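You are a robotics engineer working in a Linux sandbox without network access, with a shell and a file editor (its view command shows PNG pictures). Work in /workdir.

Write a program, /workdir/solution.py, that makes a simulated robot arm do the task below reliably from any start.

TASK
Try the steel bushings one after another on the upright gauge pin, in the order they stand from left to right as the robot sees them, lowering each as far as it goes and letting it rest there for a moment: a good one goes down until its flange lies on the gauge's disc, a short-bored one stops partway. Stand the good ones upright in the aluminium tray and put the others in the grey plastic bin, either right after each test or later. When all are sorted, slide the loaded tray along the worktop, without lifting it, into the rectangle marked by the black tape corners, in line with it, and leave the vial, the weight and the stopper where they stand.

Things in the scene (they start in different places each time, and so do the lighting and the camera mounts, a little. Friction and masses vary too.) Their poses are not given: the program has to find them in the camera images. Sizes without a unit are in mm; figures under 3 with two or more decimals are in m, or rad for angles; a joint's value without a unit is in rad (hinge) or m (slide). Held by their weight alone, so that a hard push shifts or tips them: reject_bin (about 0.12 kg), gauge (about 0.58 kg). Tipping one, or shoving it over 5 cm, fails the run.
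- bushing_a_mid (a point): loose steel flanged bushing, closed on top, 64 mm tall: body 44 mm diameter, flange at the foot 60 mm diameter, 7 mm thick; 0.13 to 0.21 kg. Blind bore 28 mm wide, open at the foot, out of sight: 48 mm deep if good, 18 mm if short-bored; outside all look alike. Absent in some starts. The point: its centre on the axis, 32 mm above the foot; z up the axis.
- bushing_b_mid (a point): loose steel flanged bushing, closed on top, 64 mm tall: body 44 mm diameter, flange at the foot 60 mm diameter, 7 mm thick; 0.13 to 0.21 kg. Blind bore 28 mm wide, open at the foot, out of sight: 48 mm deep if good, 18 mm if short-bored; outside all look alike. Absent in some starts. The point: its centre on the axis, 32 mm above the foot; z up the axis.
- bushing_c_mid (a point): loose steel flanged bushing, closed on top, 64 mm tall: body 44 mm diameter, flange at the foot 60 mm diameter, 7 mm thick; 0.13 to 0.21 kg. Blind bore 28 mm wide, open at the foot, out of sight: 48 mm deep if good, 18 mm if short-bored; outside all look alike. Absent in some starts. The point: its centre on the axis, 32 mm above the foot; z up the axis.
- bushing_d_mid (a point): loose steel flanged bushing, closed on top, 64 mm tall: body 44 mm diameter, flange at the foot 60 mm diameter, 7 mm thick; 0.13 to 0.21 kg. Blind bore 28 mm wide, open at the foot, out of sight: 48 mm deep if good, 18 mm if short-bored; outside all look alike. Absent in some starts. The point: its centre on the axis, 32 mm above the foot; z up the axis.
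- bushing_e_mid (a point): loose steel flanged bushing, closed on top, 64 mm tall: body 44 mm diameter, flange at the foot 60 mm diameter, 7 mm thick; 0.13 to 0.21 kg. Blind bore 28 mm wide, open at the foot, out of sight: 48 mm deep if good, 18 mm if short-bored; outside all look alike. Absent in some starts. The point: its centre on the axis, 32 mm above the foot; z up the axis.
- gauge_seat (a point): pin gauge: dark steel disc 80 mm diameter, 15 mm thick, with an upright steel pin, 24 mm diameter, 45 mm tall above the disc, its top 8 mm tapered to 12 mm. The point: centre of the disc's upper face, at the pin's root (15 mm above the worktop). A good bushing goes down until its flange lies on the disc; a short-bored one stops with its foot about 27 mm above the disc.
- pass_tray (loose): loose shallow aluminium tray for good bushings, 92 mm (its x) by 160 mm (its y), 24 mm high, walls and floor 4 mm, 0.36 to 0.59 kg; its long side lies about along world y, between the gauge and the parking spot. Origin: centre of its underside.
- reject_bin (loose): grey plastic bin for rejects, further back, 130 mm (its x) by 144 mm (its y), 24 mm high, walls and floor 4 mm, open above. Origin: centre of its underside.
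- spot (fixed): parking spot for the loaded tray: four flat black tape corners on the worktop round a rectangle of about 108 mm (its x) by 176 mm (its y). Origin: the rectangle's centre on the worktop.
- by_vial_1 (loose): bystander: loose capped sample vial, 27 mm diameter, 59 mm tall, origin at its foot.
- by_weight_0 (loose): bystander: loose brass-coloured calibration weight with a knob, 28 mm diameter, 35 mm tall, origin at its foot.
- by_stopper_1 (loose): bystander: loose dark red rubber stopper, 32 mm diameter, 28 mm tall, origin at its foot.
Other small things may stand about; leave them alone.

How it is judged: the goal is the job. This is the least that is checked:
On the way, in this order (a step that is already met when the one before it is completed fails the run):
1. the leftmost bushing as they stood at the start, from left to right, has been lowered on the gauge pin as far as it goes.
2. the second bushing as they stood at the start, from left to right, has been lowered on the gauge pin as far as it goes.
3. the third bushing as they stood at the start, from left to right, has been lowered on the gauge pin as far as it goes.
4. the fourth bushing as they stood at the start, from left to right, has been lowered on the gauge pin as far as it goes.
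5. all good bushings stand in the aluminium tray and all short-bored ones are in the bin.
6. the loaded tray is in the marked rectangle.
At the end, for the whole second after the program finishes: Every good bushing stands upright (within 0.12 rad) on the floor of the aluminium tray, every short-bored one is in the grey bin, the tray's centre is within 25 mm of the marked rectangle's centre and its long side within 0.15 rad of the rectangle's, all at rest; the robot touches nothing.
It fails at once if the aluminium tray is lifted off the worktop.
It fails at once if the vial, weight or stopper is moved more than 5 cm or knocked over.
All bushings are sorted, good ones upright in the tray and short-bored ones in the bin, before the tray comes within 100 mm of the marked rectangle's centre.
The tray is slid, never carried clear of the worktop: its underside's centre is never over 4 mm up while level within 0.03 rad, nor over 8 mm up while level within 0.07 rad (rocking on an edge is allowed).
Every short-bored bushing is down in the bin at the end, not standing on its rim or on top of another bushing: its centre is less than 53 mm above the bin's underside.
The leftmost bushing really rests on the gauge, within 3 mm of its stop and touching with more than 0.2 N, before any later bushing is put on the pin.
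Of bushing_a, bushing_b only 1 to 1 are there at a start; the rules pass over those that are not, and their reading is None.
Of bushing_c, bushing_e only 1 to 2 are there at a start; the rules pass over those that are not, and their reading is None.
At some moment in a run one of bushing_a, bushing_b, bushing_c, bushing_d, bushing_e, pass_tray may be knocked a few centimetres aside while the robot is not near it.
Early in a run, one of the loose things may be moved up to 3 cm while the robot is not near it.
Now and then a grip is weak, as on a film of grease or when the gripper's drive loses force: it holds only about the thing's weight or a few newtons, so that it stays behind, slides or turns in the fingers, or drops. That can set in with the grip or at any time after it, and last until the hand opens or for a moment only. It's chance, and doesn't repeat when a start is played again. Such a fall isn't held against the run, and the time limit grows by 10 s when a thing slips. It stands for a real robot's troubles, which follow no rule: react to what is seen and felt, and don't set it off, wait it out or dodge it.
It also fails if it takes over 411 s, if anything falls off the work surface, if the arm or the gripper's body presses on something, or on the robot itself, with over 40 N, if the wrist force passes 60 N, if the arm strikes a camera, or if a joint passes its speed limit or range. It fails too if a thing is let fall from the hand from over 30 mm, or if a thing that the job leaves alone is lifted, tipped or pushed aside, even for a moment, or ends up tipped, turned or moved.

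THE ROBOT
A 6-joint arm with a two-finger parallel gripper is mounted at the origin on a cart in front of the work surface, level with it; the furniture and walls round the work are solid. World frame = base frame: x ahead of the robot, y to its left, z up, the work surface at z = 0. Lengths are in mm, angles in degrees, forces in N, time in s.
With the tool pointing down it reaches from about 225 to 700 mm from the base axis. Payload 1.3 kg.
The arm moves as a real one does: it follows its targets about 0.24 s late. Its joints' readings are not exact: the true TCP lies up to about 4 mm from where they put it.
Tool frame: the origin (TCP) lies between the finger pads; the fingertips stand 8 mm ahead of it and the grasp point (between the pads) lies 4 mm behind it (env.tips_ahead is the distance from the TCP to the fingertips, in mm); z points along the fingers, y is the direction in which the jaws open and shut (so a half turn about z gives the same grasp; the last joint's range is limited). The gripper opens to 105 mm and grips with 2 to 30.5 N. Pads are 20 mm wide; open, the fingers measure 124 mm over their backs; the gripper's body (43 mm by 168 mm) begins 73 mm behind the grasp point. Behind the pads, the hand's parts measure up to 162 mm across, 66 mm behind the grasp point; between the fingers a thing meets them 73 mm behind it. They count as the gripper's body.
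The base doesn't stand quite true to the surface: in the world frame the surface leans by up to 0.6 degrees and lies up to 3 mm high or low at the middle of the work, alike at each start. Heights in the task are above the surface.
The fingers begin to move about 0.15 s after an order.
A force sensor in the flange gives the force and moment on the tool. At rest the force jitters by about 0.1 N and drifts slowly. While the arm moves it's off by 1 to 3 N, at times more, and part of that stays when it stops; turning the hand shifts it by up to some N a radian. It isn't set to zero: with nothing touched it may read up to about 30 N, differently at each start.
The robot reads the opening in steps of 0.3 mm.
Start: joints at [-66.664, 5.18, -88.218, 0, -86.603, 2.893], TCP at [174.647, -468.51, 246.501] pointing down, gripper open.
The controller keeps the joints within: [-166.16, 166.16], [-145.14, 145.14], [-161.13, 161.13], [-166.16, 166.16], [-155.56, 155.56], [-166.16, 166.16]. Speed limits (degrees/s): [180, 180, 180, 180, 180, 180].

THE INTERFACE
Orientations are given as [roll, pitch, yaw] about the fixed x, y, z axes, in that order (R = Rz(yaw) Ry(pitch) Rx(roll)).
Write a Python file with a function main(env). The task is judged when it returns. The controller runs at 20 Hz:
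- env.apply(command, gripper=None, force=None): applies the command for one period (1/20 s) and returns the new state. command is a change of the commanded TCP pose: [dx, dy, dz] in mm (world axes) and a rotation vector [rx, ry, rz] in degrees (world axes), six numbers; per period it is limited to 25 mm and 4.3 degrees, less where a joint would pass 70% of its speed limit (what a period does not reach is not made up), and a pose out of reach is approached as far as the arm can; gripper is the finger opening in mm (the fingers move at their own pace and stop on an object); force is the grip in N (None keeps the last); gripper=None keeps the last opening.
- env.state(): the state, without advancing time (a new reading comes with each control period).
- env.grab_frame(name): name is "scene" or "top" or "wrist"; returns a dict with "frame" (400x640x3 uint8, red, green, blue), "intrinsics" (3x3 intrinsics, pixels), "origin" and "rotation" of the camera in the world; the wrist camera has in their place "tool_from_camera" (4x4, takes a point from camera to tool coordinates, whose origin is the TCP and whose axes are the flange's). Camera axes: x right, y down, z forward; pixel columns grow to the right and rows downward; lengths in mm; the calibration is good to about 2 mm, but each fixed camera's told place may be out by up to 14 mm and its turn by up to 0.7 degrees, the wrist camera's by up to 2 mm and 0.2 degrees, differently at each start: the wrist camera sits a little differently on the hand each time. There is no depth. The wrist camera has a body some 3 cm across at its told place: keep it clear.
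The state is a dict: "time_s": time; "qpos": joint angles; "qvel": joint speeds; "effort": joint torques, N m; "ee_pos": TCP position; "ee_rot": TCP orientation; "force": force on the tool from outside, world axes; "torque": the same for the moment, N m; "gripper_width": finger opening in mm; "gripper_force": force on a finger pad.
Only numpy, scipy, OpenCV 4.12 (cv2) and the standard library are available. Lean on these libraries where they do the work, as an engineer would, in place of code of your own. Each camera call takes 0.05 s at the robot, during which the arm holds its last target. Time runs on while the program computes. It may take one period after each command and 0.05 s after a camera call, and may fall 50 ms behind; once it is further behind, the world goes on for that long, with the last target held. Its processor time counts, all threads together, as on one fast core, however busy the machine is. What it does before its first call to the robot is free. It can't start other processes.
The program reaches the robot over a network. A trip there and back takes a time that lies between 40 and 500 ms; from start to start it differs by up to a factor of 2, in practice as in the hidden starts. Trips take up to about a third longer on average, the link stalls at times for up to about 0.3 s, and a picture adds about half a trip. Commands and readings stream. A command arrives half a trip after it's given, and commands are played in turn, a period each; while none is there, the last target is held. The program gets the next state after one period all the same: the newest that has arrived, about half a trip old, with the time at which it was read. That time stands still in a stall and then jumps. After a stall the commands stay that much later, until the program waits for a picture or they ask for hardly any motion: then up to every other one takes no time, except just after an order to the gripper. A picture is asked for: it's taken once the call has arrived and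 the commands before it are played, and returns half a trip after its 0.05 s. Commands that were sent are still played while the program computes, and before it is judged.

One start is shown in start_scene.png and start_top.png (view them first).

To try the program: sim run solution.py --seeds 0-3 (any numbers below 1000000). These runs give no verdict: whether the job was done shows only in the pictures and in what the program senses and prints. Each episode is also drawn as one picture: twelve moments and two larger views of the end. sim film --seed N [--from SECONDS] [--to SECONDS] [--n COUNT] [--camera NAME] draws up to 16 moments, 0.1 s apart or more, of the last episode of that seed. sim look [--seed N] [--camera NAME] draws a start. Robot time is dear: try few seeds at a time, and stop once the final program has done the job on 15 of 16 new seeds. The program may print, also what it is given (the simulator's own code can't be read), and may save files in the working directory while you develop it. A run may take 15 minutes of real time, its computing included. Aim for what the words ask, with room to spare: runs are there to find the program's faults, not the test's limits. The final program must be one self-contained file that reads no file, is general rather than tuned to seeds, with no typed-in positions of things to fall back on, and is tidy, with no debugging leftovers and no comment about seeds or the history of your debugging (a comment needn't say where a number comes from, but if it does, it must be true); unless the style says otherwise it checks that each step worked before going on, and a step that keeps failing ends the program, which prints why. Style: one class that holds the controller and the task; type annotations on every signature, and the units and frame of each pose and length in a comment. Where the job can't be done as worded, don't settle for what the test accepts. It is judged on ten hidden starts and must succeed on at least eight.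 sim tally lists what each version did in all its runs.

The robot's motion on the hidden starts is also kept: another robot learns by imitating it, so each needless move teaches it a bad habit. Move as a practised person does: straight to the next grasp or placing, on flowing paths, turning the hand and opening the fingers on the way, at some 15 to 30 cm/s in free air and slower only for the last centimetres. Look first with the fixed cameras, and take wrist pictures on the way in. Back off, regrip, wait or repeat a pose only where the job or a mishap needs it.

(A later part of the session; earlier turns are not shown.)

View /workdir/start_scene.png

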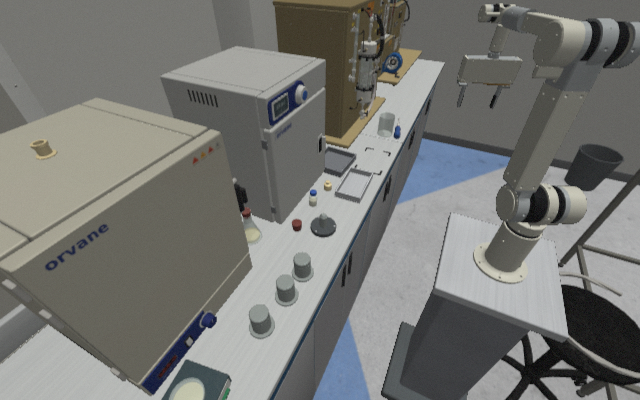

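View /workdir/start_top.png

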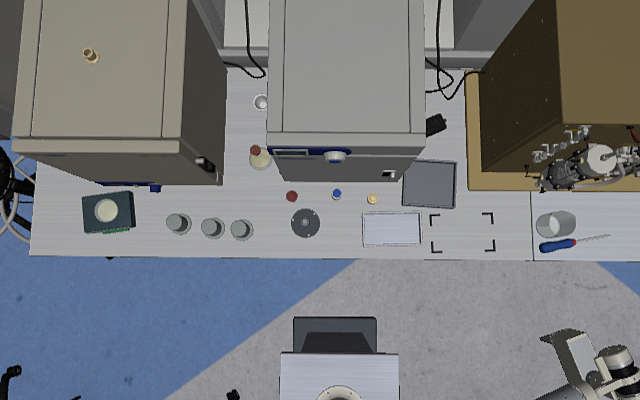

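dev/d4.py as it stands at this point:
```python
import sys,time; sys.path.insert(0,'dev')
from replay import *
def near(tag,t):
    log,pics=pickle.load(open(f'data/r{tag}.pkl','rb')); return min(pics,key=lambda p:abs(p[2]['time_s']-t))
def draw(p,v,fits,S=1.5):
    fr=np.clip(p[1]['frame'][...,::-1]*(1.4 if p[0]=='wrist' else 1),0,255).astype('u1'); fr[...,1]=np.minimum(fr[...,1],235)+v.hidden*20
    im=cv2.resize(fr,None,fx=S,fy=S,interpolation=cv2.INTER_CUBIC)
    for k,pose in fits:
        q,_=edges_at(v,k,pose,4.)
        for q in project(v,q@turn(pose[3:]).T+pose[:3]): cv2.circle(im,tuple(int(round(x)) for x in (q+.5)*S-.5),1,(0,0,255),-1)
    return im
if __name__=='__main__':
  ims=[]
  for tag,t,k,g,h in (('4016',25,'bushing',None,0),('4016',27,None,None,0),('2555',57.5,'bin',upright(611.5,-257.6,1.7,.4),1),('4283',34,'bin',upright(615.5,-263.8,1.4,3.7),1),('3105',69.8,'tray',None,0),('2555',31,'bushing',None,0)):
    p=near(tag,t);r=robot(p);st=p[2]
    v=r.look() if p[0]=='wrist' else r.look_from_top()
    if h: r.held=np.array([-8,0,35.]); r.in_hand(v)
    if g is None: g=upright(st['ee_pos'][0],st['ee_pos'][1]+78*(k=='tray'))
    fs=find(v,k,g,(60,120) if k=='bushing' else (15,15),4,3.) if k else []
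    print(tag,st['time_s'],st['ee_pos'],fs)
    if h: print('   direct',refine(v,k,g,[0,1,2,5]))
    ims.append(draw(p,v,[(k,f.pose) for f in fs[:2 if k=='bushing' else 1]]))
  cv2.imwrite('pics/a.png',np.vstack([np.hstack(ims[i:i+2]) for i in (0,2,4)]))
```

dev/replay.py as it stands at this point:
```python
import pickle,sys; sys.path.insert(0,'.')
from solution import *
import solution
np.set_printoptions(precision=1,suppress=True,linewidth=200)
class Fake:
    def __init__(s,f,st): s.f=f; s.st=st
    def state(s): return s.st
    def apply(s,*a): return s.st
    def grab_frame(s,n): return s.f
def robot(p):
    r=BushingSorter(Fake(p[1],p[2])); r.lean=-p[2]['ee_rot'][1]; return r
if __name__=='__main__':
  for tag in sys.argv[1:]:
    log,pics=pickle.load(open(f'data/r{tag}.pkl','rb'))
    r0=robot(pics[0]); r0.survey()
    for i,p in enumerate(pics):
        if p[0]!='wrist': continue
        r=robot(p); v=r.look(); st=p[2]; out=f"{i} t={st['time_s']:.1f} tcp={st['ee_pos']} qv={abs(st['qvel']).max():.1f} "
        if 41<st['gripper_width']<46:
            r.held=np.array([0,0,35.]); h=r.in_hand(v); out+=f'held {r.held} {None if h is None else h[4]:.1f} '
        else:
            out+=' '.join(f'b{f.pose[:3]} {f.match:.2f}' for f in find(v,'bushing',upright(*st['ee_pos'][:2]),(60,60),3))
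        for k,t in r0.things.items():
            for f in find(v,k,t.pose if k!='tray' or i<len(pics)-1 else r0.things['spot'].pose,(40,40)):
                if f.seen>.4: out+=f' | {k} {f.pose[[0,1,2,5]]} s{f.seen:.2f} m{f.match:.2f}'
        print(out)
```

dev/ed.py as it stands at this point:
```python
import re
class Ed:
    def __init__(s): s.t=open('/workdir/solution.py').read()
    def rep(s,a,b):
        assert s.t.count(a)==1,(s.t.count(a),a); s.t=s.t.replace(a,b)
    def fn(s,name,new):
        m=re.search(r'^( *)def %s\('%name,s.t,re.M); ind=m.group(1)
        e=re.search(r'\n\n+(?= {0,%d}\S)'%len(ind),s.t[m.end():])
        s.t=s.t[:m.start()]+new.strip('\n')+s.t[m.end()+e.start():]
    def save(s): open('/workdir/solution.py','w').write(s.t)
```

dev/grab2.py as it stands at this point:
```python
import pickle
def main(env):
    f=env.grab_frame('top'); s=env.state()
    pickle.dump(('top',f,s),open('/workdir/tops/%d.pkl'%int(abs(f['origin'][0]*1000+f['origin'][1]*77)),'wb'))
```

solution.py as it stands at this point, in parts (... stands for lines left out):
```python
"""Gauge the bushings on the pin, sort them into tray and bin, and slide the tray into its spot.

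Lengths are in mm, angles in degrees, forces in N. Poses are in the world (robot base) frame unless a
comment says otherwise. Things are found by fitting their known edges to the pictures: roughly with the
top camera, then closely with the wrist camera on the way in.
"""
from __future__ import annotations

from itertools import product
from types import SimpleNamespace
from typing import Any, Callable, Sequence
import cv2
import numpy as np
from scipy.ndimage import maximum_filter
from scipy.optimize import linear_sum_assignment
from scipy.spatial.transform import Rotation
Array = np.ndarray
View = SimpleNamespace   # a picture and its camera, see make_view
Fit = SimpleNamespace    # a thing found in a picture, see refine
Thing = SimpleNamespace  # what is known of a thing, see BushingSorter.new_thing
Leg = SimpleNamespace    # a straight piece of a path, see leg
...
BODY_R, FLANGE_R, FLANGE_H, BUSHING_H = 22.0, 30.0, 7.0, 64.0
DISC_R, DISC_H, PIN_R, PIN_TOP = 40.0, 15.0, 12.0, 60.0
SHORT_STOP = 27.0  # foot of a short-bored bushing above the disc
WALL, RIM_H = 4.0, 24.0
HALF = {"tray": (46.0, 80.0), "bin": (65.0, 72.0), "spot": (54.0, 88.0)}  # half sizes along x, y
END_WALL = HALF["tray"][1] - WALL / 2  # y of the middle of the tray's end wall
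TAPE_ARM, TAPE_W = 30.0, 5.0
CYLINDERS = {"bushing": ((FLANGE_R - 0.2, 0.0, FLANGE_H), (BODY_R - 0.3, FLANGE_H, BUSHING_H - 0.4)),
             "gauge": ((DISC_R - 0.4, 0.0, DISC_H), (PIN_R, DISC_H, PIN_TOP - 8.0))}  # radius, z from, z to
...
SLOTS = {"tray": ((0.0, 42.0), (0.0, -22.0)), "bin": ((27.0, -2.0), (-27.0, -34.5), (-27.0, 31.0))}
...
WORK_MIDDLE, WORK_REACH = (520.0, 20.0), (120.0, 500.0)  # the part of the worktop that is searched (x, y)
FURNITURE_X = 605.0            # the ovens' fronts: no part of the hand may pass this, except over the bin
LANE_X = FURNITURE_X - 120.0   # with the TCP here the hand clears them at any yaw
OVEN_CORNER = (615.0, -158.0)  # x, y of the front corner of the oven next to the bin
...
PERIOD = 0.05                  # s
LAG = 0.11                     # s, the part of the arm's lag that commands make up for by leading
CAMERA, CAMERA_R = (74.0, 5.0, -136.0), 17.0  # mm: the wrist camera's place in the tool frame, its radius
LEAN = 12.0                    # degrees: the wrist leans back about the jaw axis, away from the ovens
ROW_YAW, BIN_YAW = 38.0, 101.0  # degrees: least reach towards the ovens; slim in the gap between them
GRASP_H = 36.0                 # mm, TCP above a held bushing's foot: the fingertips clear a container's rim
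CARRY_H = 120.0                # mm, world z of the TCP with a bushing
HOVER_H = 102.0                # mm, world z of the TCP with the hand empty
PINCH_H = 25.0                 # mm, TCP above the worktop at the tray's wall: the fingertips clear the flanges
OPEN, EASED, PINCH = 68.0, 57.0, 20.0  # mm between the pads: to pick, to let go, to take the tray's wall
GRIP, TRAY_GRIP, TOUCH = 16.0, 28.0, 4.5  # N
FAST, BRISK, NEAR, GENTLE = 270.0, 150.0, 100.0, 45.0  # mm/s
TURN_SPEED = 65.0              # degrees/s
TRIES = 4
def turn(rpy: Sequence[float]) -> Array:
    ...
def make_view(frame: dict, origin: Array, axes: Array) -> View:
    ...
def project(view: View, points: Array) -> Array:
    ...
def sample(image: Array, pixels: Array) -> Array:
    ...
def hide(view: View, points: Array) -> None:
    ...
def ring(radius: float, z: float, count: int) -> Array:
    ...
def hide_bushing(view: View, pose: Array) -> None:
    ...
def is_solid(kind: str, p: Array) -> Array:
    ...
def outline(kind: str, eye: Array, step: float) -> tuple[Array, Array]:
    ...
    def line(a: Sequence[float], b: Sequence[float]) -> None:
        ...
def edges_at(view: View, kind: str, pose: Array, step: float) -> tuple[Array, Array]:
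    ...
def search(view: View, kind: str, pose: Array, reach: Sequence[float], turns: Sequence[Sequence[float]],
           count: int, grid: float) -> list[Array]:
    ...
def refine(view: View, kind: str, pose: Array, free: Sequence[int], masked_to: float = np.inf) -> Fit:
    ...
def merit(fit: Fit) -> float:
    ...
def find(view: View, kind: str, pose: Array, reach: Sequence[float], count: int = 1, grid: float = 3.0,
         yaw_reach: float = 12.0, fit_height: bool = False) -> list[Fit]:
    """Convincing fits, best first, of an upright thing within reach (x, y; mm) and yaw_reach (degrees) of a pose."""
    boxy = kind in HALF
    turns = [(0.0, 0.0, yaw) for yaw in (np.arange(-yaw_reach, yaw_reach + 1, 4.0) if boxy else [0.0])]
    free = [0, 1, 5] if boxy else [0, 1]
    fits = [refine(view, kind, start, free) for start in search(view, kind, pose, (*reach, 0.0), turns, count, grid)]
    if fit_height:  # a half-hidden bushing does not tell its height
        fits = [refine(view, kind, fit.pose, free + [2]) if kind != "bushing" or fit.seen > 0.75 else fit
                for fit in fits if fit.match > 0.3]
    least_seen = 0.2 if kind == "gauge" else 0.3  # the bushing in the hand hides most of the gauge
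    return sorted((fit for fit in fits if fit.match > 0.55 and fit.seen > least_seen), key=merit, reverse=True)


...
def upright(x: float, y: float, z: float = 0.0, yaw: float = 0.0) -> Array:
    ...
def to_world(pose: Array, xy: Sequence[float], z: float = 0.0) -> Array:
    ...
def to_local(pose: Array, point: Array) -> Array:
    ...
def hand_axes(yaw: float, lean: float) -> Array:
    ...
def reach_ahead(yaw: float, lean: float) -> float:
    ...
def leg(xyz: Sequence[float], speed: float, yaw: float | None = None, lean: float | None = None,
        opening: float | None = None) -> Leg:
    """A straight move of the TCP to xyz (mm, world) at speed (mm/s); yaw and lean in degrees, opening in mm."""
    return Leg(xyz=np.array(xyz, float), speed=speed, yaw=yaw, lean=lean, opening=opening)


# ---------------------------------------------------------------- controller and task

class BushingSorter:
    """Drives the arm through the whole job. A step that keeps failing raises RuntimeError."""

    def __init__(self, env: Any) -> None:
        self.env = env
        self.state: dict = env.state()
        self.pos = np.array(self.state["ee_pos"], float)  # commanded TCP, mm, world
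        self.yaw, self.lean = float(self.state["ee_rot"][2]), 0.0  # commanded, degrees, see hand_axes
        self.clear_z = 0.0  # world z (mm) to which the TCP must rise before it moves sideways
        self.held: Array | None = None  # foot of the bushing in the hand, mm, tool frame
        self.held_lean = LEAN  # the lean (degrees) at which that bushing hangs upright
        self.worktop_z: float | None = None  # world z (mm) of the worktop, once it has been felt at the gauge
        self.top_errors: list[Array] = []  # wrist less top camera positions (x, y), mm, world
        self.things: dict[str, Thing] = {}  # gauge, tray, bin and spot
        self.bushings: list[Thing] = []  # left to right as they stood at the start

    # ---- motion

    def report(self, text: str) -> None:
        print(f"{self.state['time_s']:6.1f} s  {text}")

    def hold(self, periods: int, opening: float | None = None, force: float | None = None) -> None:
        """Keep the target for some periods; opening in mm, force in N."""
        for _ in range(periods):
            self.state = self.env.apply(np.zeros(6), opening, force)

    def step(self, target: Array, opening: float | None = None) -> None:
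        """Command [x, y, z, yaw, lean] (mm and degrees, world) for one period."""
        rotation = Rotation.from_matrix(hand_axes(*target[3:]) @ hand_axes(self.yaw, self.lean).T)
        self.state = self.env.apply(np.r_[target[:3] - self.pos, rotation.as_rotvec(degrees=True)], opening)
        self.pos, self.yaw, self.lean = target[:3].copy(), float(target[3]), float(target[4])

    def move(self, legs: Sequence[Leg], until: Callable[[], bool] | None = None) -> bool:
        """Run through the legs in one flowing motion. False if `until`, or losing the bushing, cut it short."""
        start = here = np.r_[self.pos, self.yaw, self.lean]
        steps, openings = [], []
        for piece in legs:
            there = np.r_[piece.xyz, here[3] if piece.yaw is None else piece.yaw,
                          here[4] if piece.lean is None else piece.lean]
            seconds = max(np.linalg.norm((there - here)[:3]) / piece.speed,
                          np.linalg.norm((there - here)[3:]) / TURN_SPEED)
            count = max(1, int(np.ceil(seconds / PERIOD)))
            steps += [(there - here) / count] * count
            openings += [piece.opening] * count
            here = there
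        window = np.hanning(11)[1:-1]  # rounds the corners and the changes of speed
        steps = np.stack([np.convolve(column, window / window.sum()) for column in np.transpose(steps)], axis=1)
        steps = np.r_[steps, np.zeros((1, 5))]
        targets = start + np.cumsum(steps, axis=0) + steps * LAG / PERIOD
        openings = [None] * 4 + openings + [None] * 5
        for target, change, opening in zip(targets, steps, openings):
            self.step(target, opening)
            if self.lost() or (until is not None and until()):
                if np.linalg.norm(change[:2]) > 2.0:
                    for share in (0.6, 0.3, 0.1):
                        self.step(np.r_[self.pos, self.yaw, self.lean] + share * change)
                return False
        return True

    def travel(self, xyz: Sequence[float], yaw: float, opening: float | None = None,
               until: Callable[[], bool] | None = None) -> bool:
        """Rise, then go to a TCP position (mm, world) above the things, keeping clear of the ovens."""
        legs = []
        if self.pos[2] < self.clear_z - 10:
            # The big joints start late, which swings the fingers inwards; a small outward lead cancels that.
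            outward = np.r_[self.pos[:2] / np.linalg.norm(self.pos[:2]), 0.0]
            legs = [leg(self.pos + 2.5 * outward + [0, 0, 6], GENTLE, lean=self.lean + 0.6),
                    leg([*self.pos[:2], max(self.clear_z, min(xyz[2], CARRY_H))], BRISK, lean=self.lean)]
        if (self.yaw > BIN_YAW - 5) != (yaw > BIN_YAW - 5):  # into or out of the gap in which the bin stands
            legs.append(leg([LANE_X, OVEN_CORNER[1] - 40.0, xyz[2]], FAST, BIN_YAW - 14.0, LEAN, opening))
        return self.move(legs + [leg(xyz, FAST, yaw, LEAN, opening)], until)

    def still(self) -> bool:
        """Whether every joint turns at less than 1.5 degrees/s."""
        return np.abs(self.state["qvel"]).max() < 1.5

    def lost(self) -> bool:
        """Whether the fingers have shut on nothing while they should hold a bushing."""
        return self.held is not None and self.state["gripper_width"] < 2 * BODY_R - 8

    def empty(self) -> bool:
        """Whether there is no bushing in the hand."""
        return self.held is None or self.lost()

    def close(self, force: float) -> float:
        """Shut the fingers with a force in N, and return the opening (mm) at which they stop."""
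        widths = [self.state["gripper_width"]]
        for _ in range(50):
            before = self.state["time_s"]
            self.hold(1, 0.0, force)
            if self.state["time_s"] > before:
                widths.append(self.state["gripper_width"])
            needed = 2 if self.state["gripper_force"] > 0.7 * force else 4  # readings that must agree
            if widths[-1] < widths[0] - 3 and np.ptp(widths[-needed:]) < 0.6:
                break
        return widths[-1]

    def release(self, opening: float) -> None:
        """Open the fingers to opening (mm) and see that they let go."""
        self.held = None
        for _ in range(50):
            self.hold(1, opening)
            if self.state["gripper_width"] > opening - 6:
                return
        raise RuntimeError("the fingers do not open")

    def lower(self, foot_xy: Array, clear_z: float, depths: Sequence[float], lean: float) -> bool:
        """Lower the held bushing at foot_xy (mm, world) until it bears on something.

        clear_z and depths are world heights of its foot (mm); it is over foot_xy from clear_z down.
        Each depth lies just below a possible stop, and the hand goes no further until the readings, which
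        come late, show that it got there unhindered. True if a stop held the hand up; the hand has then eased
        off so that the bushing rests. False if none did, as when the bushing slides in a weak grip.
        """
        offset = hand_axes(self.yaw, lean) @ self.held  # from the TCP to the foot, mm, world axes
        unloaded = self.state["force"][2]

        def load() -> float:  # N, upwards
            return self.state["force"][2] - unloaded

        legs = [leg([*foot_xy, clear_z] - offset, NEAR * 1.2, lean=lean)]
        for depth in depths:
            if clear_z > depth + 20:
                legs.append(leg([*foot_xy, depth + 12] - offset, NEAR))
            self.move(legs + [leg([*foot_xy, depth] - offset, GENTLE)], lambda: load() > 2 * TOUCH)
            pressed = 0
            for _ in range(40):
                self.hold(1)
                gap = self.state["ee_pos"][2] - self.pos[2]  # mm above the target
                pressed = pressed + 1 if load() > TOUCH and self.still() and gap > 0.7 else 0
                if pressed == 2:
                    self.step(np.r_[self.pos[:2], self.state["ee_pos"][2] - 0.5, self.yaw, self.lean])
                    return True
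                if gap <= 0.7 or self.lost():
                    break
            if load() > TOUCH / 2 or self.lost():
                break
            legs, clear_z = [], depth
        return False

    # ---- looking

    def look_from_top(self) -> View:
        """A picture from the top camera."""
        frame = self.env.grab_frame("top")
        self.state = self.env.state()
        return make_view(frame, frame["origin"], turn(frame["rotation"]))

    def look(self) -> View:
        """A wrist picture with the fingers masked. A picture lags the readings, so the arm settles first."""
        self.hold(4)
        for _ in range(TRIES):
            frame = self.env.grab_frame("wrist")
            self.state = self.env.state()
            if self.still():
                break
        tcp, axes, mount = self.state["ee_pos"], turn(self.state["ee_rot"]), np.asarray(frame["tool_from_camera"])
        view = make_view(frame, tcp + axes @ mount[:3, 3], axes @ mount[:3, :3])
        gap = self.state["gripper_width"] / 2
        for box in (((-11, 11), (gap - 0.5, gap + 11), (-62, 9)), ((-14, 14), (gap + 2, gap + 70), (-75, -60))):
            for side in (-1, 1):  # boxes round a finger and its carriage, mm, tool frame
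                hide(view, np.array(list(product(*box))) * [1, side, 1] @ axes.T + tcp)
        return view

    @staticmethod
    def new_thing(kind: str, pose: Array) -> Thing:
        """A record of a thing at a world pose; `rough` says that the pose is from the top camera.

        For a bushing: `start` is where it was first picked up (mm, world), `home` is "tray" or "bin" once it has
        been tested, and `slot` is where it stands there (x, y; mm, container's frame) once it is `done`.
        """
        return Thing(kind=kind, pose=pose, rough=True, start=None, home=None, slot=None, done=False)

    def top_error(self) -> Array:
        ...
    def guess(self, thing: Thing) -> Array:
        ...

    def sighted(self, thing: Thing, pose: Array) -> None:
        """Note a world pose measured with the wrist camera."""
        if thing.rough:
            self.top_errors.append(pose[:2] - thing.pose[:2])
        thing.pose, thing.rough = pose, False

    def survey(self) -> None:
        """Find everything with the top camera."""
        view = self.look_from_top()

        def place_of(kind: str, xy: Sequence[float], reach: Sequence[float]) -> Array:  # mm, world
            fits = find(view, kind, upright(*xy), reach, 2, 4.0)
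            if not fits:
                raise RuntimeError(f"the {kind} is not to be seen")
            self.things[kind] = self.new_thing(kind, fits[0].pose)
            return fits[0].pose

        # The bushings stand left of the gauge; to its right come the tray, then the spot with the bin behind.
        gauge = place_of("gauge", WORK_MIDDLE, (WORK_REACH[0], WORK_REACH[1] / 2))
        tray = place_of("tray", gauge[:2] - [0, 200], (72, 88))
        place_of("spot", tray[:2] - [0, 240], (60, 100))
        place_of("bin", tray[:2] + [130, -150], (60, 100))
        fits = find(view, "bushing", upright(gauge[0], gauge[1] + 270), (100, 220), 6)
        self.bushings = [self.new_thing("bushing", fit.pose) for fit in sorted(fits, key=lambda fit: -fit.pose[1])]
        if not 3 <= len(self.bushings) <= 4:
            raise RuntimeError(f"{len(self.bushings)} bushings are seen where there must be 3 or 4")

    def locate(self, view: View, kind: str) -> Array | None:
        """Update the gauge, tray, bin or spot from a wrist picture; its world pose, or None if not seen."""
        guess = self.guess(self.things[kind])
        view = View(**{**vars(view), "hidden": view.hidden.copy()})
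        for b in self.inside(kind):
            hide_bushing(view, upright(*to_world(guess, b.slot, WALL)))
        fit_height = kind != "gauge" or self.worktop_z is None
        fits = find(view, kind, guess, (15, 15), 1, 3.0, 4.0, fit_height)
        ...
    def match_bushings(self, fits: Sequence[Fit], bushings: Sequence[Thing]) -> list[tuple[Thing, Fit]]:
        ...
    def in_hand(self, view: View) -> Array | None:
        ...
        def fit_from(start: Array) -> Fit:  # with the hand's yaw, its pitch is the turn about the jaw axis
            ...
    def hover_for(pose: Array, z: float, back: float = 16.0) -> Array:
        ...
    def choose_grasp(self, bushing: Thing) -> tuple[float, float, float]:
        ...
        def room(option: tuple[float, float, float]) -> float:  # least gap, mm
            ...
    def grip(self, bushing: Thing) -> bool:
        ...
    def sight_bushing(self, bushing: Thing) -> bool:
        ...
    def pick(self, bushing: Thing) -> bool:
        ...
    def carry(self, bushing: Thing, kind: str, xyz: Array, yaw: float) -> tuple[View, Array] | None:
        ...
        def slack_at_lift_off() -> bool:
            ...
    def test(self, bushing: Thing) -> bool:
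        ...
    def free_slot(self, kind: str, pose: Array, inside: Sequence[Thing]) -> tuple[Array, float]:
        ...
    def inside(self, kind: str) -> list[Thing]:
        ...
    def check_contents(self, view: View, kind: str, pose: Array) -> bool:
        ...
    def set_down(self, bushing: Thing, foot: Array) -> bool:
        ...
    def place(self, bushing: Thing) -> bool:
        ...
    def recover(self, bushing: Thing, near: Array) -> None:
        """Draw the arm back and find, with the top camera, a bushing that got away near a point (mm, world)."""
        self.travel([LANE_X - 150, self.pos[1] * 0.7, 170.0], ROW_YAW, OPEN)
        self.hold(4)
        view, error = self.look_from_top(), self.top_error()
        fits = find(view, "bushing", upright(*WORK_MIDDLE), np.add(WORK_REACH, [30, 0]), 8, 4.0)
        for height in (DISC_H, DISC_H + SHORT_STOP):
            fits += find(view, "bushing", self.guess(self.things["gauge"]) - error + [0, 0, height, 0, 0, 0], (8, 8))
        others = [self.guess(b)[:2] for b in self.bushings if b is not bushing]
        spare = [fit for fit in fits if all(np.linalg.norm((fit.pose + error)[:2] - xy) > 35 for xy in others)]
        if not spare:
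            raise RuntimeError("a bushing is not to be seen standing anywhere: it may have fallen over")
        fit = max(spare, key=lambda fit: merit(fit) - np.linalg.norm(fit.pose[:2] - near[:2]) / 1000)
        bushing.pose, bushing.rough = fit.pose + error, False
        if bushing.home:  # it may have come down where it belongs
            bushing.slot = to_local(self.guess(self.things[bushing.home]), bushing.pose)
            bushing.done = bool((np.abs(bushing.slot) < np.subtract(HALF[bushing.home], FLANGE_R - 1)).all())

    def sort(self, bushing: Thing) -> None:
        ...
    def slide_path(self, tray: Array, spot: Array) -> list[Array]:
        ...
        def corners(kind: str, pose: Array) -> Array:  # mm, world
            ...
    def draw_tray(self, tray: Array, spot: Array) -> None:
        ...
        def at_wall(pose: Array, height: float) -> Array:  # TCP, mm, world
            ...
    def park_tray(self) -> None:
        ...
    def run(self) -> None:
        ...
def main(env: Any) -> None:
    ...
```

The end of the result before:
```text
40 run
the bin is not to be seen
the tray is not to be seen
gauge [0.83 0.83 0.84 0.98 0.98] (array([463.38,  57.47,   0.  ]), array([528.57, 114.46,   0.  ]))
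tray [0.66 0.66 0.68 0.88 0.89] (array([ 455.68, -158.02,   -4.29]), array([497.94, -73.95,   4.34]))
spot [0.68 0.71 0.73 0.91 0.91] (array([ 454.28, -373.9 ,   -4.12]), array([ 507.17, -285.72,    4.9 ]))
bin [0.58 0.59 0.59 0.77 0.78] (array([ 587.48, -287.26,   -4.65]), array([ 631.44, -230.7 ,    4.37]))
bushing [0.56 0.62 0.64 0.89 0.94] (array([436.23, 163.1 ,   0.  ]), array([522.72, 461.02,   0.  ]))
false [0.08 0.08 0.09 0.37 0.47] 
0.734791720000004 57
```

```bash
cd /workdir; cat > dev/d7.py <<'E'
import sys,glob,time; sys.path.insert(0,'dev')
from d4 import *
ps=[pickle.load(open(f,'rb')) for f in sorted(glob.glob('tops/*'))]+[pickle.load(open(f,'rb'))[1][0] for f in glob.glob('data/r*')]
ims=[]
for i,p in enumerate(ps):
    r=robot(p);bad=False
    try: r.survey()
    except RuntimeError as e: bad=True; print(i,e)
    v=r.look_from_top();g=r.things['gauge'].pose
    fs=[refine(v,'bushing',s,[0,1]) for s in search(v,'bushing',upright(g[0],g[1]+270),(100,220,0),[(0,0,0)],6,3.)]
    if bad or any(.42<f.match<.63 for f in fs):
        print(i,[(f.pose[:2],round(float(f.match),2)) for f in fs], p[1]['origin'])
        L=[(t.kind,t.pose) for t in r.things.values()]
        for k,xy in (('tray',(480,-110)),('bin',(610,-260))):
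            f2=[refine(v,k,s,[0,1,5]) for s in search(v,k,upright(*xy),(70,90,0),[(0,0,y) for y in range(-12,13,4)],3,4.)]
            print('   ',k,[(f.pose[[0,1,5]],round(float(f.match),2)) for f in f2], refine(v,k,f2[0].pose,[0,1,2,5]))
        ims.append(draw(p,v,L,4)[500:1150,450:2250])
cv2.imwrite('pics/a.png',np.vstack(ims[:4]))
E
python3 dev/d7.py
```

View /workdir/pics/a.png

```text
22 [(array([488.7, 446.5]), 0.61), (array([484.9, 273.5]), 0.65), (array([487.3, 356. ]), 0.67), (array([561.6, 149.9]), 0.18), (array([425.6, 282.2]), 0.23), (array([424.9, 380.3]), 0.26)] [ 386.6   34.  1373.2]
    tray [(array([ 471.4, -132.5,   -1.2]), 0.82), (array([472.4, -86.1,  -1.2]), 0.37), (array([ 506.6, -138.3,   -8. ]), 0.24)] namespace(pose=array([ 470.6, -131.5,   10.7,    0. ,    0. ,   -1.2]), seen=np.float64(1.0), match=np.float64(0.8439425051334702))
    bin [(array([ 608.3, -235.7,   -2.1]), 0.65), (array([ 608.1, -270.7,   -1.2]), 0.43), (array([ 614.8, -175.7,   -7.5]), 0.25)] namespace(pose=array([ 608.6, -236.5,   -4.4,    0. ,    0. ,   -2.2]), seen=np.float64(1.0), match=np.float64(0.6616257088846881))
35 [(array([477.8, 193.4]), 0.74), (array([454.7, 283.6]), 0.7), (array([476.4, 446.3]), 0.76), (array([459.2, 375.8]), 0.47), (array([422. , 466.4]), 0.22), (array([576.9, 538.2]), 0.22)] [ 403.8   18.5 1384.8]
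    tray [(array([464.7, -93.9,   4.4]), 0.61), (array([439.2, -94.4,   1.2]), 0.41), (array([ 467.8, -123.2,    1.4]), 0.41)] namespace(pose=array([466. , -93.8,   0.7,   0. ,   0. ,   3.6]), seen=np.float64(1.0), match=np.float64(0.7002053388090349))
    bin [(array([ 602.6, -259.1,   -4.5]), 0.72), (array([ 605.7, -172. ,   -0.2]), 0.22), (array([ 625.7, -309.5,    1.9]), 0.16)] namespace(pose=array([ 602.7, -259.1,   -0.2,    0. ,    0. ,   -4.6]), seen=np.float64(1.0), match=np.float64(0.720226843100189))
36 [(array([462.2, 187.6]), 0.8), (array([463.9, 434. ]), 0.78), (array([481.7, 349.1]), 0.75), (array([464.3, 267.9]), 0.57), (array([427.9, 351.4]), 0.32), (array([427.1, 483.9]), 0.24)] [ 403.    38.7 1356.2]
    tray [(array([478.9, -94. ,  -2.3]), 0.79), (array([452.3, -93.9,   0.9]), 0.41), (array([ 476.8, -147.6,   -2. ]), 0.4)] namespace(pose=array([479. , -94.1,  -1.6,   0. ,   0. ,  -2.2]), seen=np.float64(1.0), match=np.float64(0.8090349075975359))
    bin [(array([ 619.2, -259. ,    1.8]), 0.73), (array([ 573. , -260.7,    2.3]), 0.22), (array([ 617.9, -173.1,    0.2]), 0.23)] namespace(pose=array([ 618.9, -258.5,    2.4,    0. ,    0. ,    1.9]), seen=np.float64(1.0), match=np.float64(0.7296786389413988))
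38 the bin is not to be seen
38 [(array([489.8, 452.7]), 0.82), (array([503.7, 196.2]), 0.71), (array([472.4, 364.1]), 0.79), (array([482.4, 273. ]), 0.72), (array([439.4, 461.2]), 0.27), (array([436.5, 288. ]), 0.26)] [ 407.1   47.6 1385. ]
    tray [(array([488.4, -98.7,   4.4]), 0.67), (array([ 460. , -101.4,    2.7]), 0.31), (array([460.8, -22.3,   2.6]), 0.14)] namespace(pose=array([488.6, -99. ,  -2.6,   0. ,   0. ,   4.3]), seen=np.float64(1.0), match=np.float64(0.6652977412731006))
    bin [(array([ 626.5, -256. ,    1.2]), 0.65), (array([ 626.8, -308.9,    0.3]), 0.28), (array([ 621.4, -173.9,   -0.2]), 0.16)] namespace(pose=array([ 626.5, -256. ,   -0. ,    0. ,    0. ,    1.2]), seen=np.float64(1.0), match=np.float64(0.6540642722117203))
39 the tray is not to be seen
39 [(array([484.3, 427.6]), 0.81), (array([495.7, 178.6]), 0.8), (array([473.7, 263.3]), 0.76), (array([432.6, 432.9]), 0.24), (array([435.1, 180.6]), 0.18), (array([539.4, 137.5]), 0.13)] [ 413.1   15.8 1371.6]
    tray [(array([ 493.9, -151. ,   -3.6]), 0.52), (array([459.3, -29.5,   0.3]), 0.2), (array([ 457.8, -153.7,    4.2]), 0.22)] namespace(pose=array([ 494. , -151.4,   -2.7,    0. ,    0. ,   -3.6]), seen=np.float64(1.0), match=np.float64(0.5318275154004107))
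    bin [(array([ 626.9, -266.9,   -4.3]), 0.67), (array([ 630.4, -189.5,   -1.1]), 0.3), (array([ 629.8, -217.5,   -2.1]), 0.35)] namespace(pose=array([ 627. , -266.8,   -0.5,    0. ,    0. ,   -4.4]), seen=np.float64(1.0), match=np.float64(0.6465028355387523))
```

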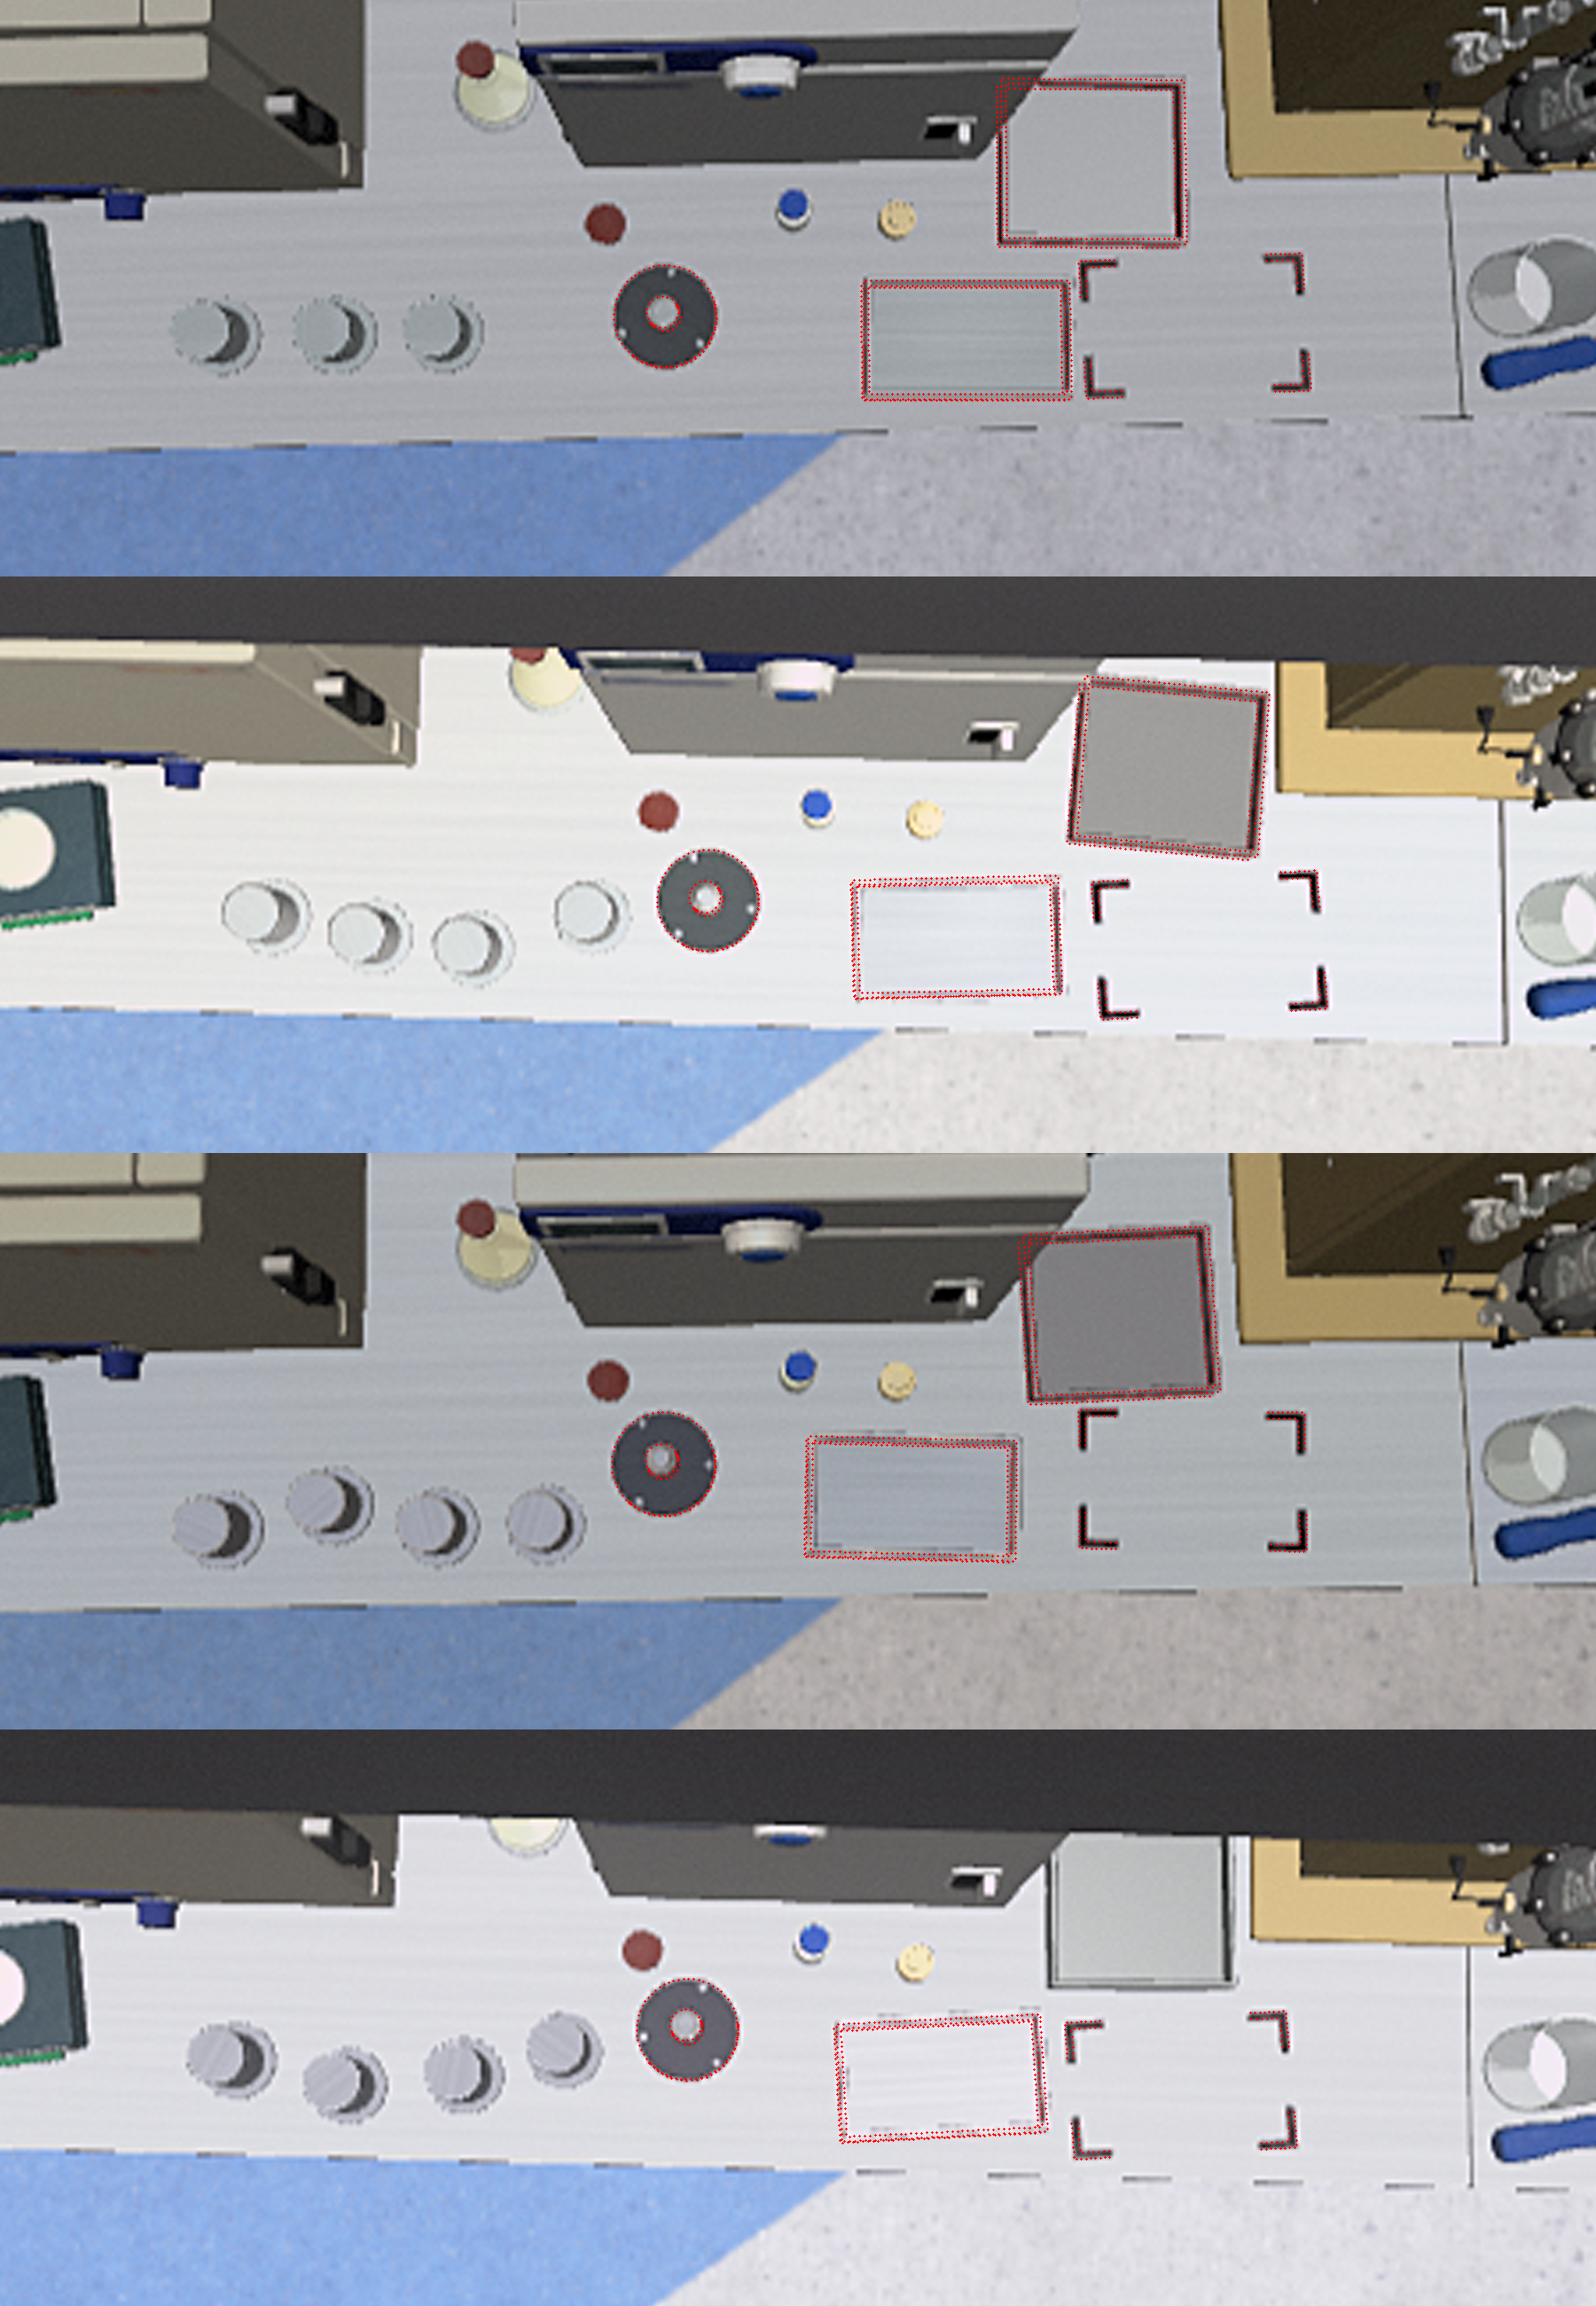

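```bash
cd /workdir; rm tops/*; cat > dev/grab2.py <<'E'
import pickle
def main(env):
    f=env.grab_frame('top'); g=env.grab_frame('scene'); s=env.state(); n=int(abs(f['origin'][0]*1000+f['origin'][1]*77)); print('ID',n)
    pickle.dump((f,g,s),open('/workdir/tops/%d.pkl'%n,'wb'))
E
sim run dev/grab2.py --seeds 100-169 | grep -E "^seed|ID" | paste - - | awk '{print $2,$NF}' > tops.txt; cat > dev/d8.py <<'E'
import sys,glob,time; sys.path.insert(0,'dev')
from replay import *
cv2.setNumThreads(1)
np.set_printoptions(precision=2)
ids=dict(l.split()[::-1] for l in open('tops.txt'))
def V(f): return make_view(f,f['origin'],turn(f['rotation']))
def best(v,k,p,r,n,grid,yr=12):
    T=[(0,0,y) for y in range(-yr,yr+1,4)] if k in HALF else [(0,0,0)]
    return [refine(v,k,s,[0,1,5] if k in HALF else [0,1]) for s in search(v,k,p,(*r,0),T,n,grid)]
rows=[];off=[]
for fn in sorted(glob.glob('tops/*')):
    f,g,s=pickle.load(open(fn,'rb'));vt,vs=V(f),V(g);sd=ids[fn[5:-4]]
    G=max(best(vt,'gauge',upright(520,20),(120,250),2,4.),key=merit)
    Gs=max(best(vs,'gauge',G.pose,(60,60),2,3.),key=merit);d=Gs.pose-G.pose;off.append(d[:2])
    rows.append(('gauge',sd,G.match,Gs.match,0,0))
    for k,p,r,n in (('bushing',upright(G.pose[0],G.pose[1]+270),(100,220),6),('tray',upright(G.pose[0],G.pose[1]-200),(72,88),3),('bin',upright(610,-260),(60,100),3)):
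        for j,c in enumerate(best(vt,k,p,r,n,3. if k=='bushing' else 4.)):
            w=best(vs,k,c.pose+d,(18,18),1,3.,0)[0]
            rows.append((k,sd,c.match,w.match,j,np.linalg.norm((w.pose-c.pose-d)[:2])))
pickle.dump(rows,open('dev/rows.pkl','wb'))
print(np.abs(off).max(0))
im=np.full((500,2000,3),255,'u1')
for i,k in enumerate(('gauge','bushing','tray','bin')):
    cv2.rectangle(im,(i*500,0),(i*500+499,499),0,1);cv2.putText(im,k,(i*500+5,20),0,.7,0)
    for q in range(1,10): cv2.line(im,(i*500+q*50,0),(i*500+q*50,499),(220,)*3);cv2.line(im,(i*500,q*50),(i*500+499,q*50),(220,)*3)
    for r in rows:
        if r[0]==k: cv2.circle(im,(i*500+int(r[2]*500),500-int(r[3]*500)),3,(0,0,255) if r[4]<(3 if k=='bushing' else 1) else (255,0,0),-1)
cv2.imwrite('pics/a.png',im)
E
python3 dev/d8.py
```

View /workdir/pics/a.png

```text
[44.79 39.62]
```

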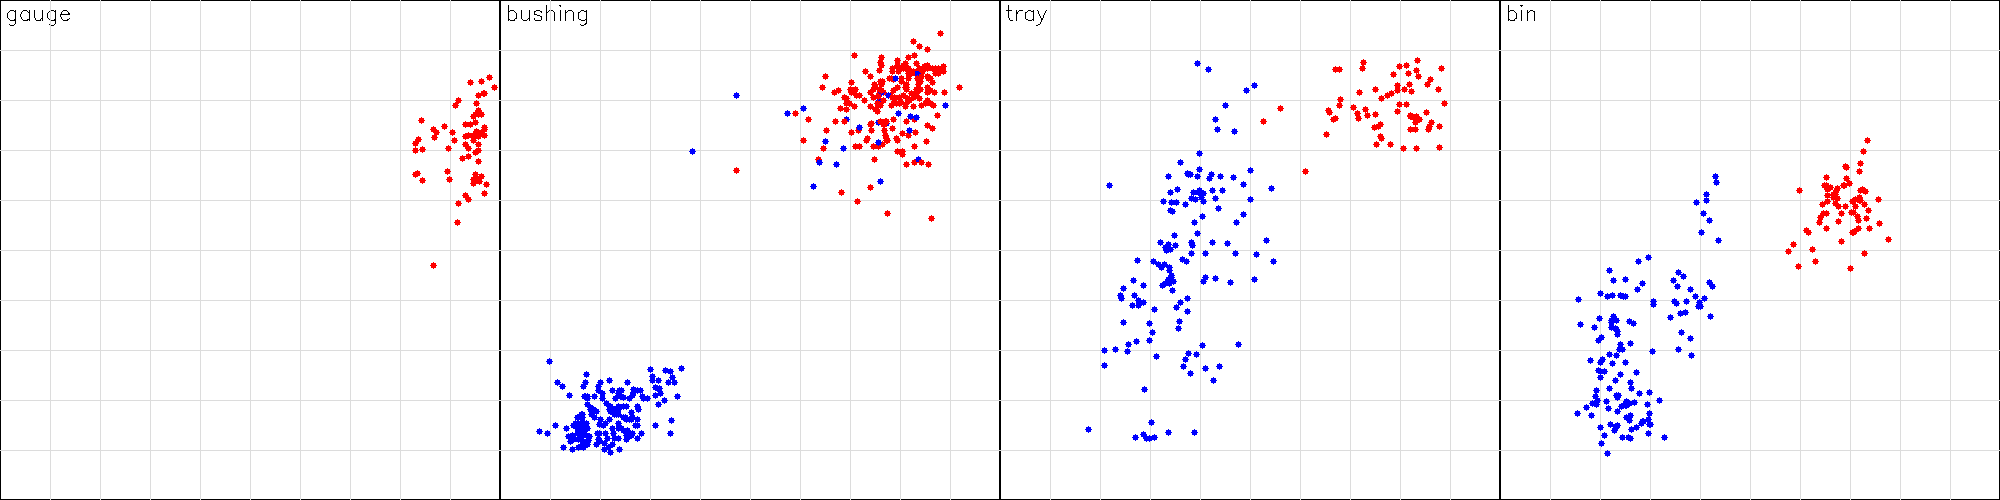

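```bash
cd /workdir; cat > dev/p8.py <<'E'
from ed import Ed
e=Ed()
e.rep("fit_height: bool = False) -> list[Fit]:","fit_height: bool = False, least_match: float = 0.55) -> list[Fit]:")
e.rep("if fit.match > 0.55 and fit.seen","if fit.match > least_match and fit.seen")
e.fn('look_from_top','''
    def look_around(self) -> tuple[View, View]:
        """Pictures from the top and the scene camera."""
        frames = [self.env.grab_frame(name) for name in ("top", "scene")]
        self.state = self.env.state()
        top, scene = (make_view(frame, frame["origin"], turn(frame["rotation"])) for frame in frames)
        return top, scene

    def find_around(self, views: tuple[View, View], kind: str, pose: Array, reach: Sequence[float],
                    count: int) -> list[Fit]:
        """Fits, best first, from the top camera within reach (x, y; mm) of a world pose.

        Where the edges are faint, a fit counts only if the scene camera sees the thing there too.
        """
        fits = find(views[0], kind, pose, reach, count, 3.0 if kind == "bushing" else 4.0, least_match=0.3)
        for fit in fits:
            if fit.match < 0.65:
                second = find(views[1], kind, fit.pose + self.scene_shift, (18, 18), yaw_reach=0.0, least_match=0.0)
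                fit.match = max(fit.match - 0.1, (fit.match + (second[0].match if second else 0.0)) / 2)
        return sorted((fit for fit in fits if fit.match > 0.44), key=merit, reverse=True)
''')
e.fn('survey','''
    def survey(self) -> None:
        """Find everything with the fixed cameras."""
        views = self.look_around()

        def place_of(kind: str, xy: Sequence[float], reach: Sequence[float]) -> Array:  # mm, world
            fits = self.find_around(views, kind, upright(*xy), reach, 2)
            if not fits:
                raise RuntimeError(f"the {kind} is not to be seen")
            self.things[kind] = self.new_thing(fits[0].pose)
            return fits[0].pose

        gauge = place_of("gauge", WORK_MIDDLE, (WORK_REACH[0], WORK_REACH[1] / 2))
        for fit in find(views[1], "gauge", gauge, (65, 65), least_match=0.35):
            self.scene_shift = fit.pose - gauge
        # The bushings stand left of the gauge; to its right come the tray, then the spot with the bin behind.
        tray = place_of("tray", gauge[:2] - [0, 200], (72, 100))
        place_of("spot", tray[:2] - [0, 230], (72, 120))
        place_of("bin", tray[:2] + [130, -150], (72, 110))
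        fits = self.find_around(views, "bushing", upright(gauge[0], gauge[1] + 270), (110, 230), 6)
        self.bushings = [self.new_thing(fit.pose) for fit in sorted(fits, key=lambda fit: -fit.pose[1])]
        if not 3 <= len(self.bushings) <= 4:
            raise RuntimeError(f"{len(self.bushings)} bushings are seen where there must be 3 or 4")
''')
e.rep("def new_thing(kind: str, pose: Array)","def new_thing(pose: Array)")
e.rep("Thing(kind=kind, pose=pose","Thing(pose=pose")
e.rep('''        self.things: dict''','''        self.scene_shift = np.zeros(6)  # a world pose from the scene camera less that from the top camera, mm
        self.things: dict''')
e.rep('''        view, error = self.look_from_top(), self.top_error()
        fits = find(view, "bushing", upright(*WORK_MIDDLE), np.add(WORK_REACH, [30, 0]), 8, 4.0)
        for height in (DISC_H, DISC_H + SHORT_STOP):
            fits += find(view, "bushing", self.guess(self.things["gauge"]) - error + [0, 0, height, 0, 0, 0], (8, 8))
''','''        views, error = self.look_around(), self.top_error()
        fits = self.find_around(views, "bushing", upright(*WORK_MIDDLE), np.add(WORK_REACH, [30, 0]), 8)
        for height in (DISC_H, DISC_H + SHORT_STOP):
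            on_pin = self.guess(self.things["gauge"]) - error + [0, 0, height, 0, 0, 0]
            fits += self.find_around(views, "bushing", on_pin, (9, 9), 1)
''')
e.rep("find, with the top camera, a bushing","find, with the fixed cameras, a bushing")
e.rep("roughly with the\ntop camera, then","roughly with the\nfixed cameras, then")
e.save()
E
PYTHONPATH=dev python3 dev/p8.py; cat > dev/d9.py <<'E'
import sys,glob,time; sys.path.insert(0,'dev')
from replay import *
cv2.setNumThreads(1)
ids=dict(l.split()[::-1] for l in open('tops.txt'))
rows=pickle.load(open('dev/rows.pkl','rb'))
X={k:[] for k in('gauge','tray','spot','bin')};T=[]
for fn in sorted(glob.glob('tops/*')):
    f,g,s=pickle.load(open(fn,'rb'));sd=ids[fn[5:-4]]
    r=robot((0,f,s));r.env.grab_frame=lambda n:f if n=='top' else g;t=time.process_time()
    try: r.survey()
    except RuntimeError as e: print(sd,e);continue
    T.append(time.process_time()-t)
    n=sum(x[0]=='bushing' and x[1]==sd and x[2]+x[3]>.9 for x in rows)
    if n!=len(r.bushings): print('count',sd,n,len(r.bushings))
    for k in X: X[k].append(r.things[k].pose[[0,1,5]]-[r.things['gauge'].pose[0]*0,0,0])
for k in X: print(k,np.min(X[k],0),np.max(X[k],0))
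print(np.mean(T),max(T),len(T))
print(sorted((round(float(x[2]),2),x[0],x[1]) for x in rows if x[2]+x[3]>1 and (x[4]==0 or x[0]=='bushing'))[:10])
E
python3 dev/d9.py; awk 'length>120{print FNR}' solution.py; python3 -m pyflakes solution.py
```

```text
gauge [448.8  57.5   0. ] [522.4 109.    0. ]
tray [ 446.1 -158.    -4.3] [497.9 -77.5   4.3]
spot [ 453.7 -379.3   -4.5] [ 507.2 -289.9    4.9]
bin [ 580.7 -287.3   -4.7] [ 631.4 -231.3    4.4]
0.948270076811594 1.2095614349999977 69
[(0.38, 'bushing', '160:'), (0.47, 'bushing', '117:'), (0.47, 'bushing', '141:'), (0.53, 'tray', '139:'), (0.56, 'tray', '164:'), (0.57, 'bushing', '126:'), (0.58, 'bin', '128:'), (0.59, 'bin', '154:'), (0.59, 'bushing', '160:'), (0.6, 'bin', '124:')]
```

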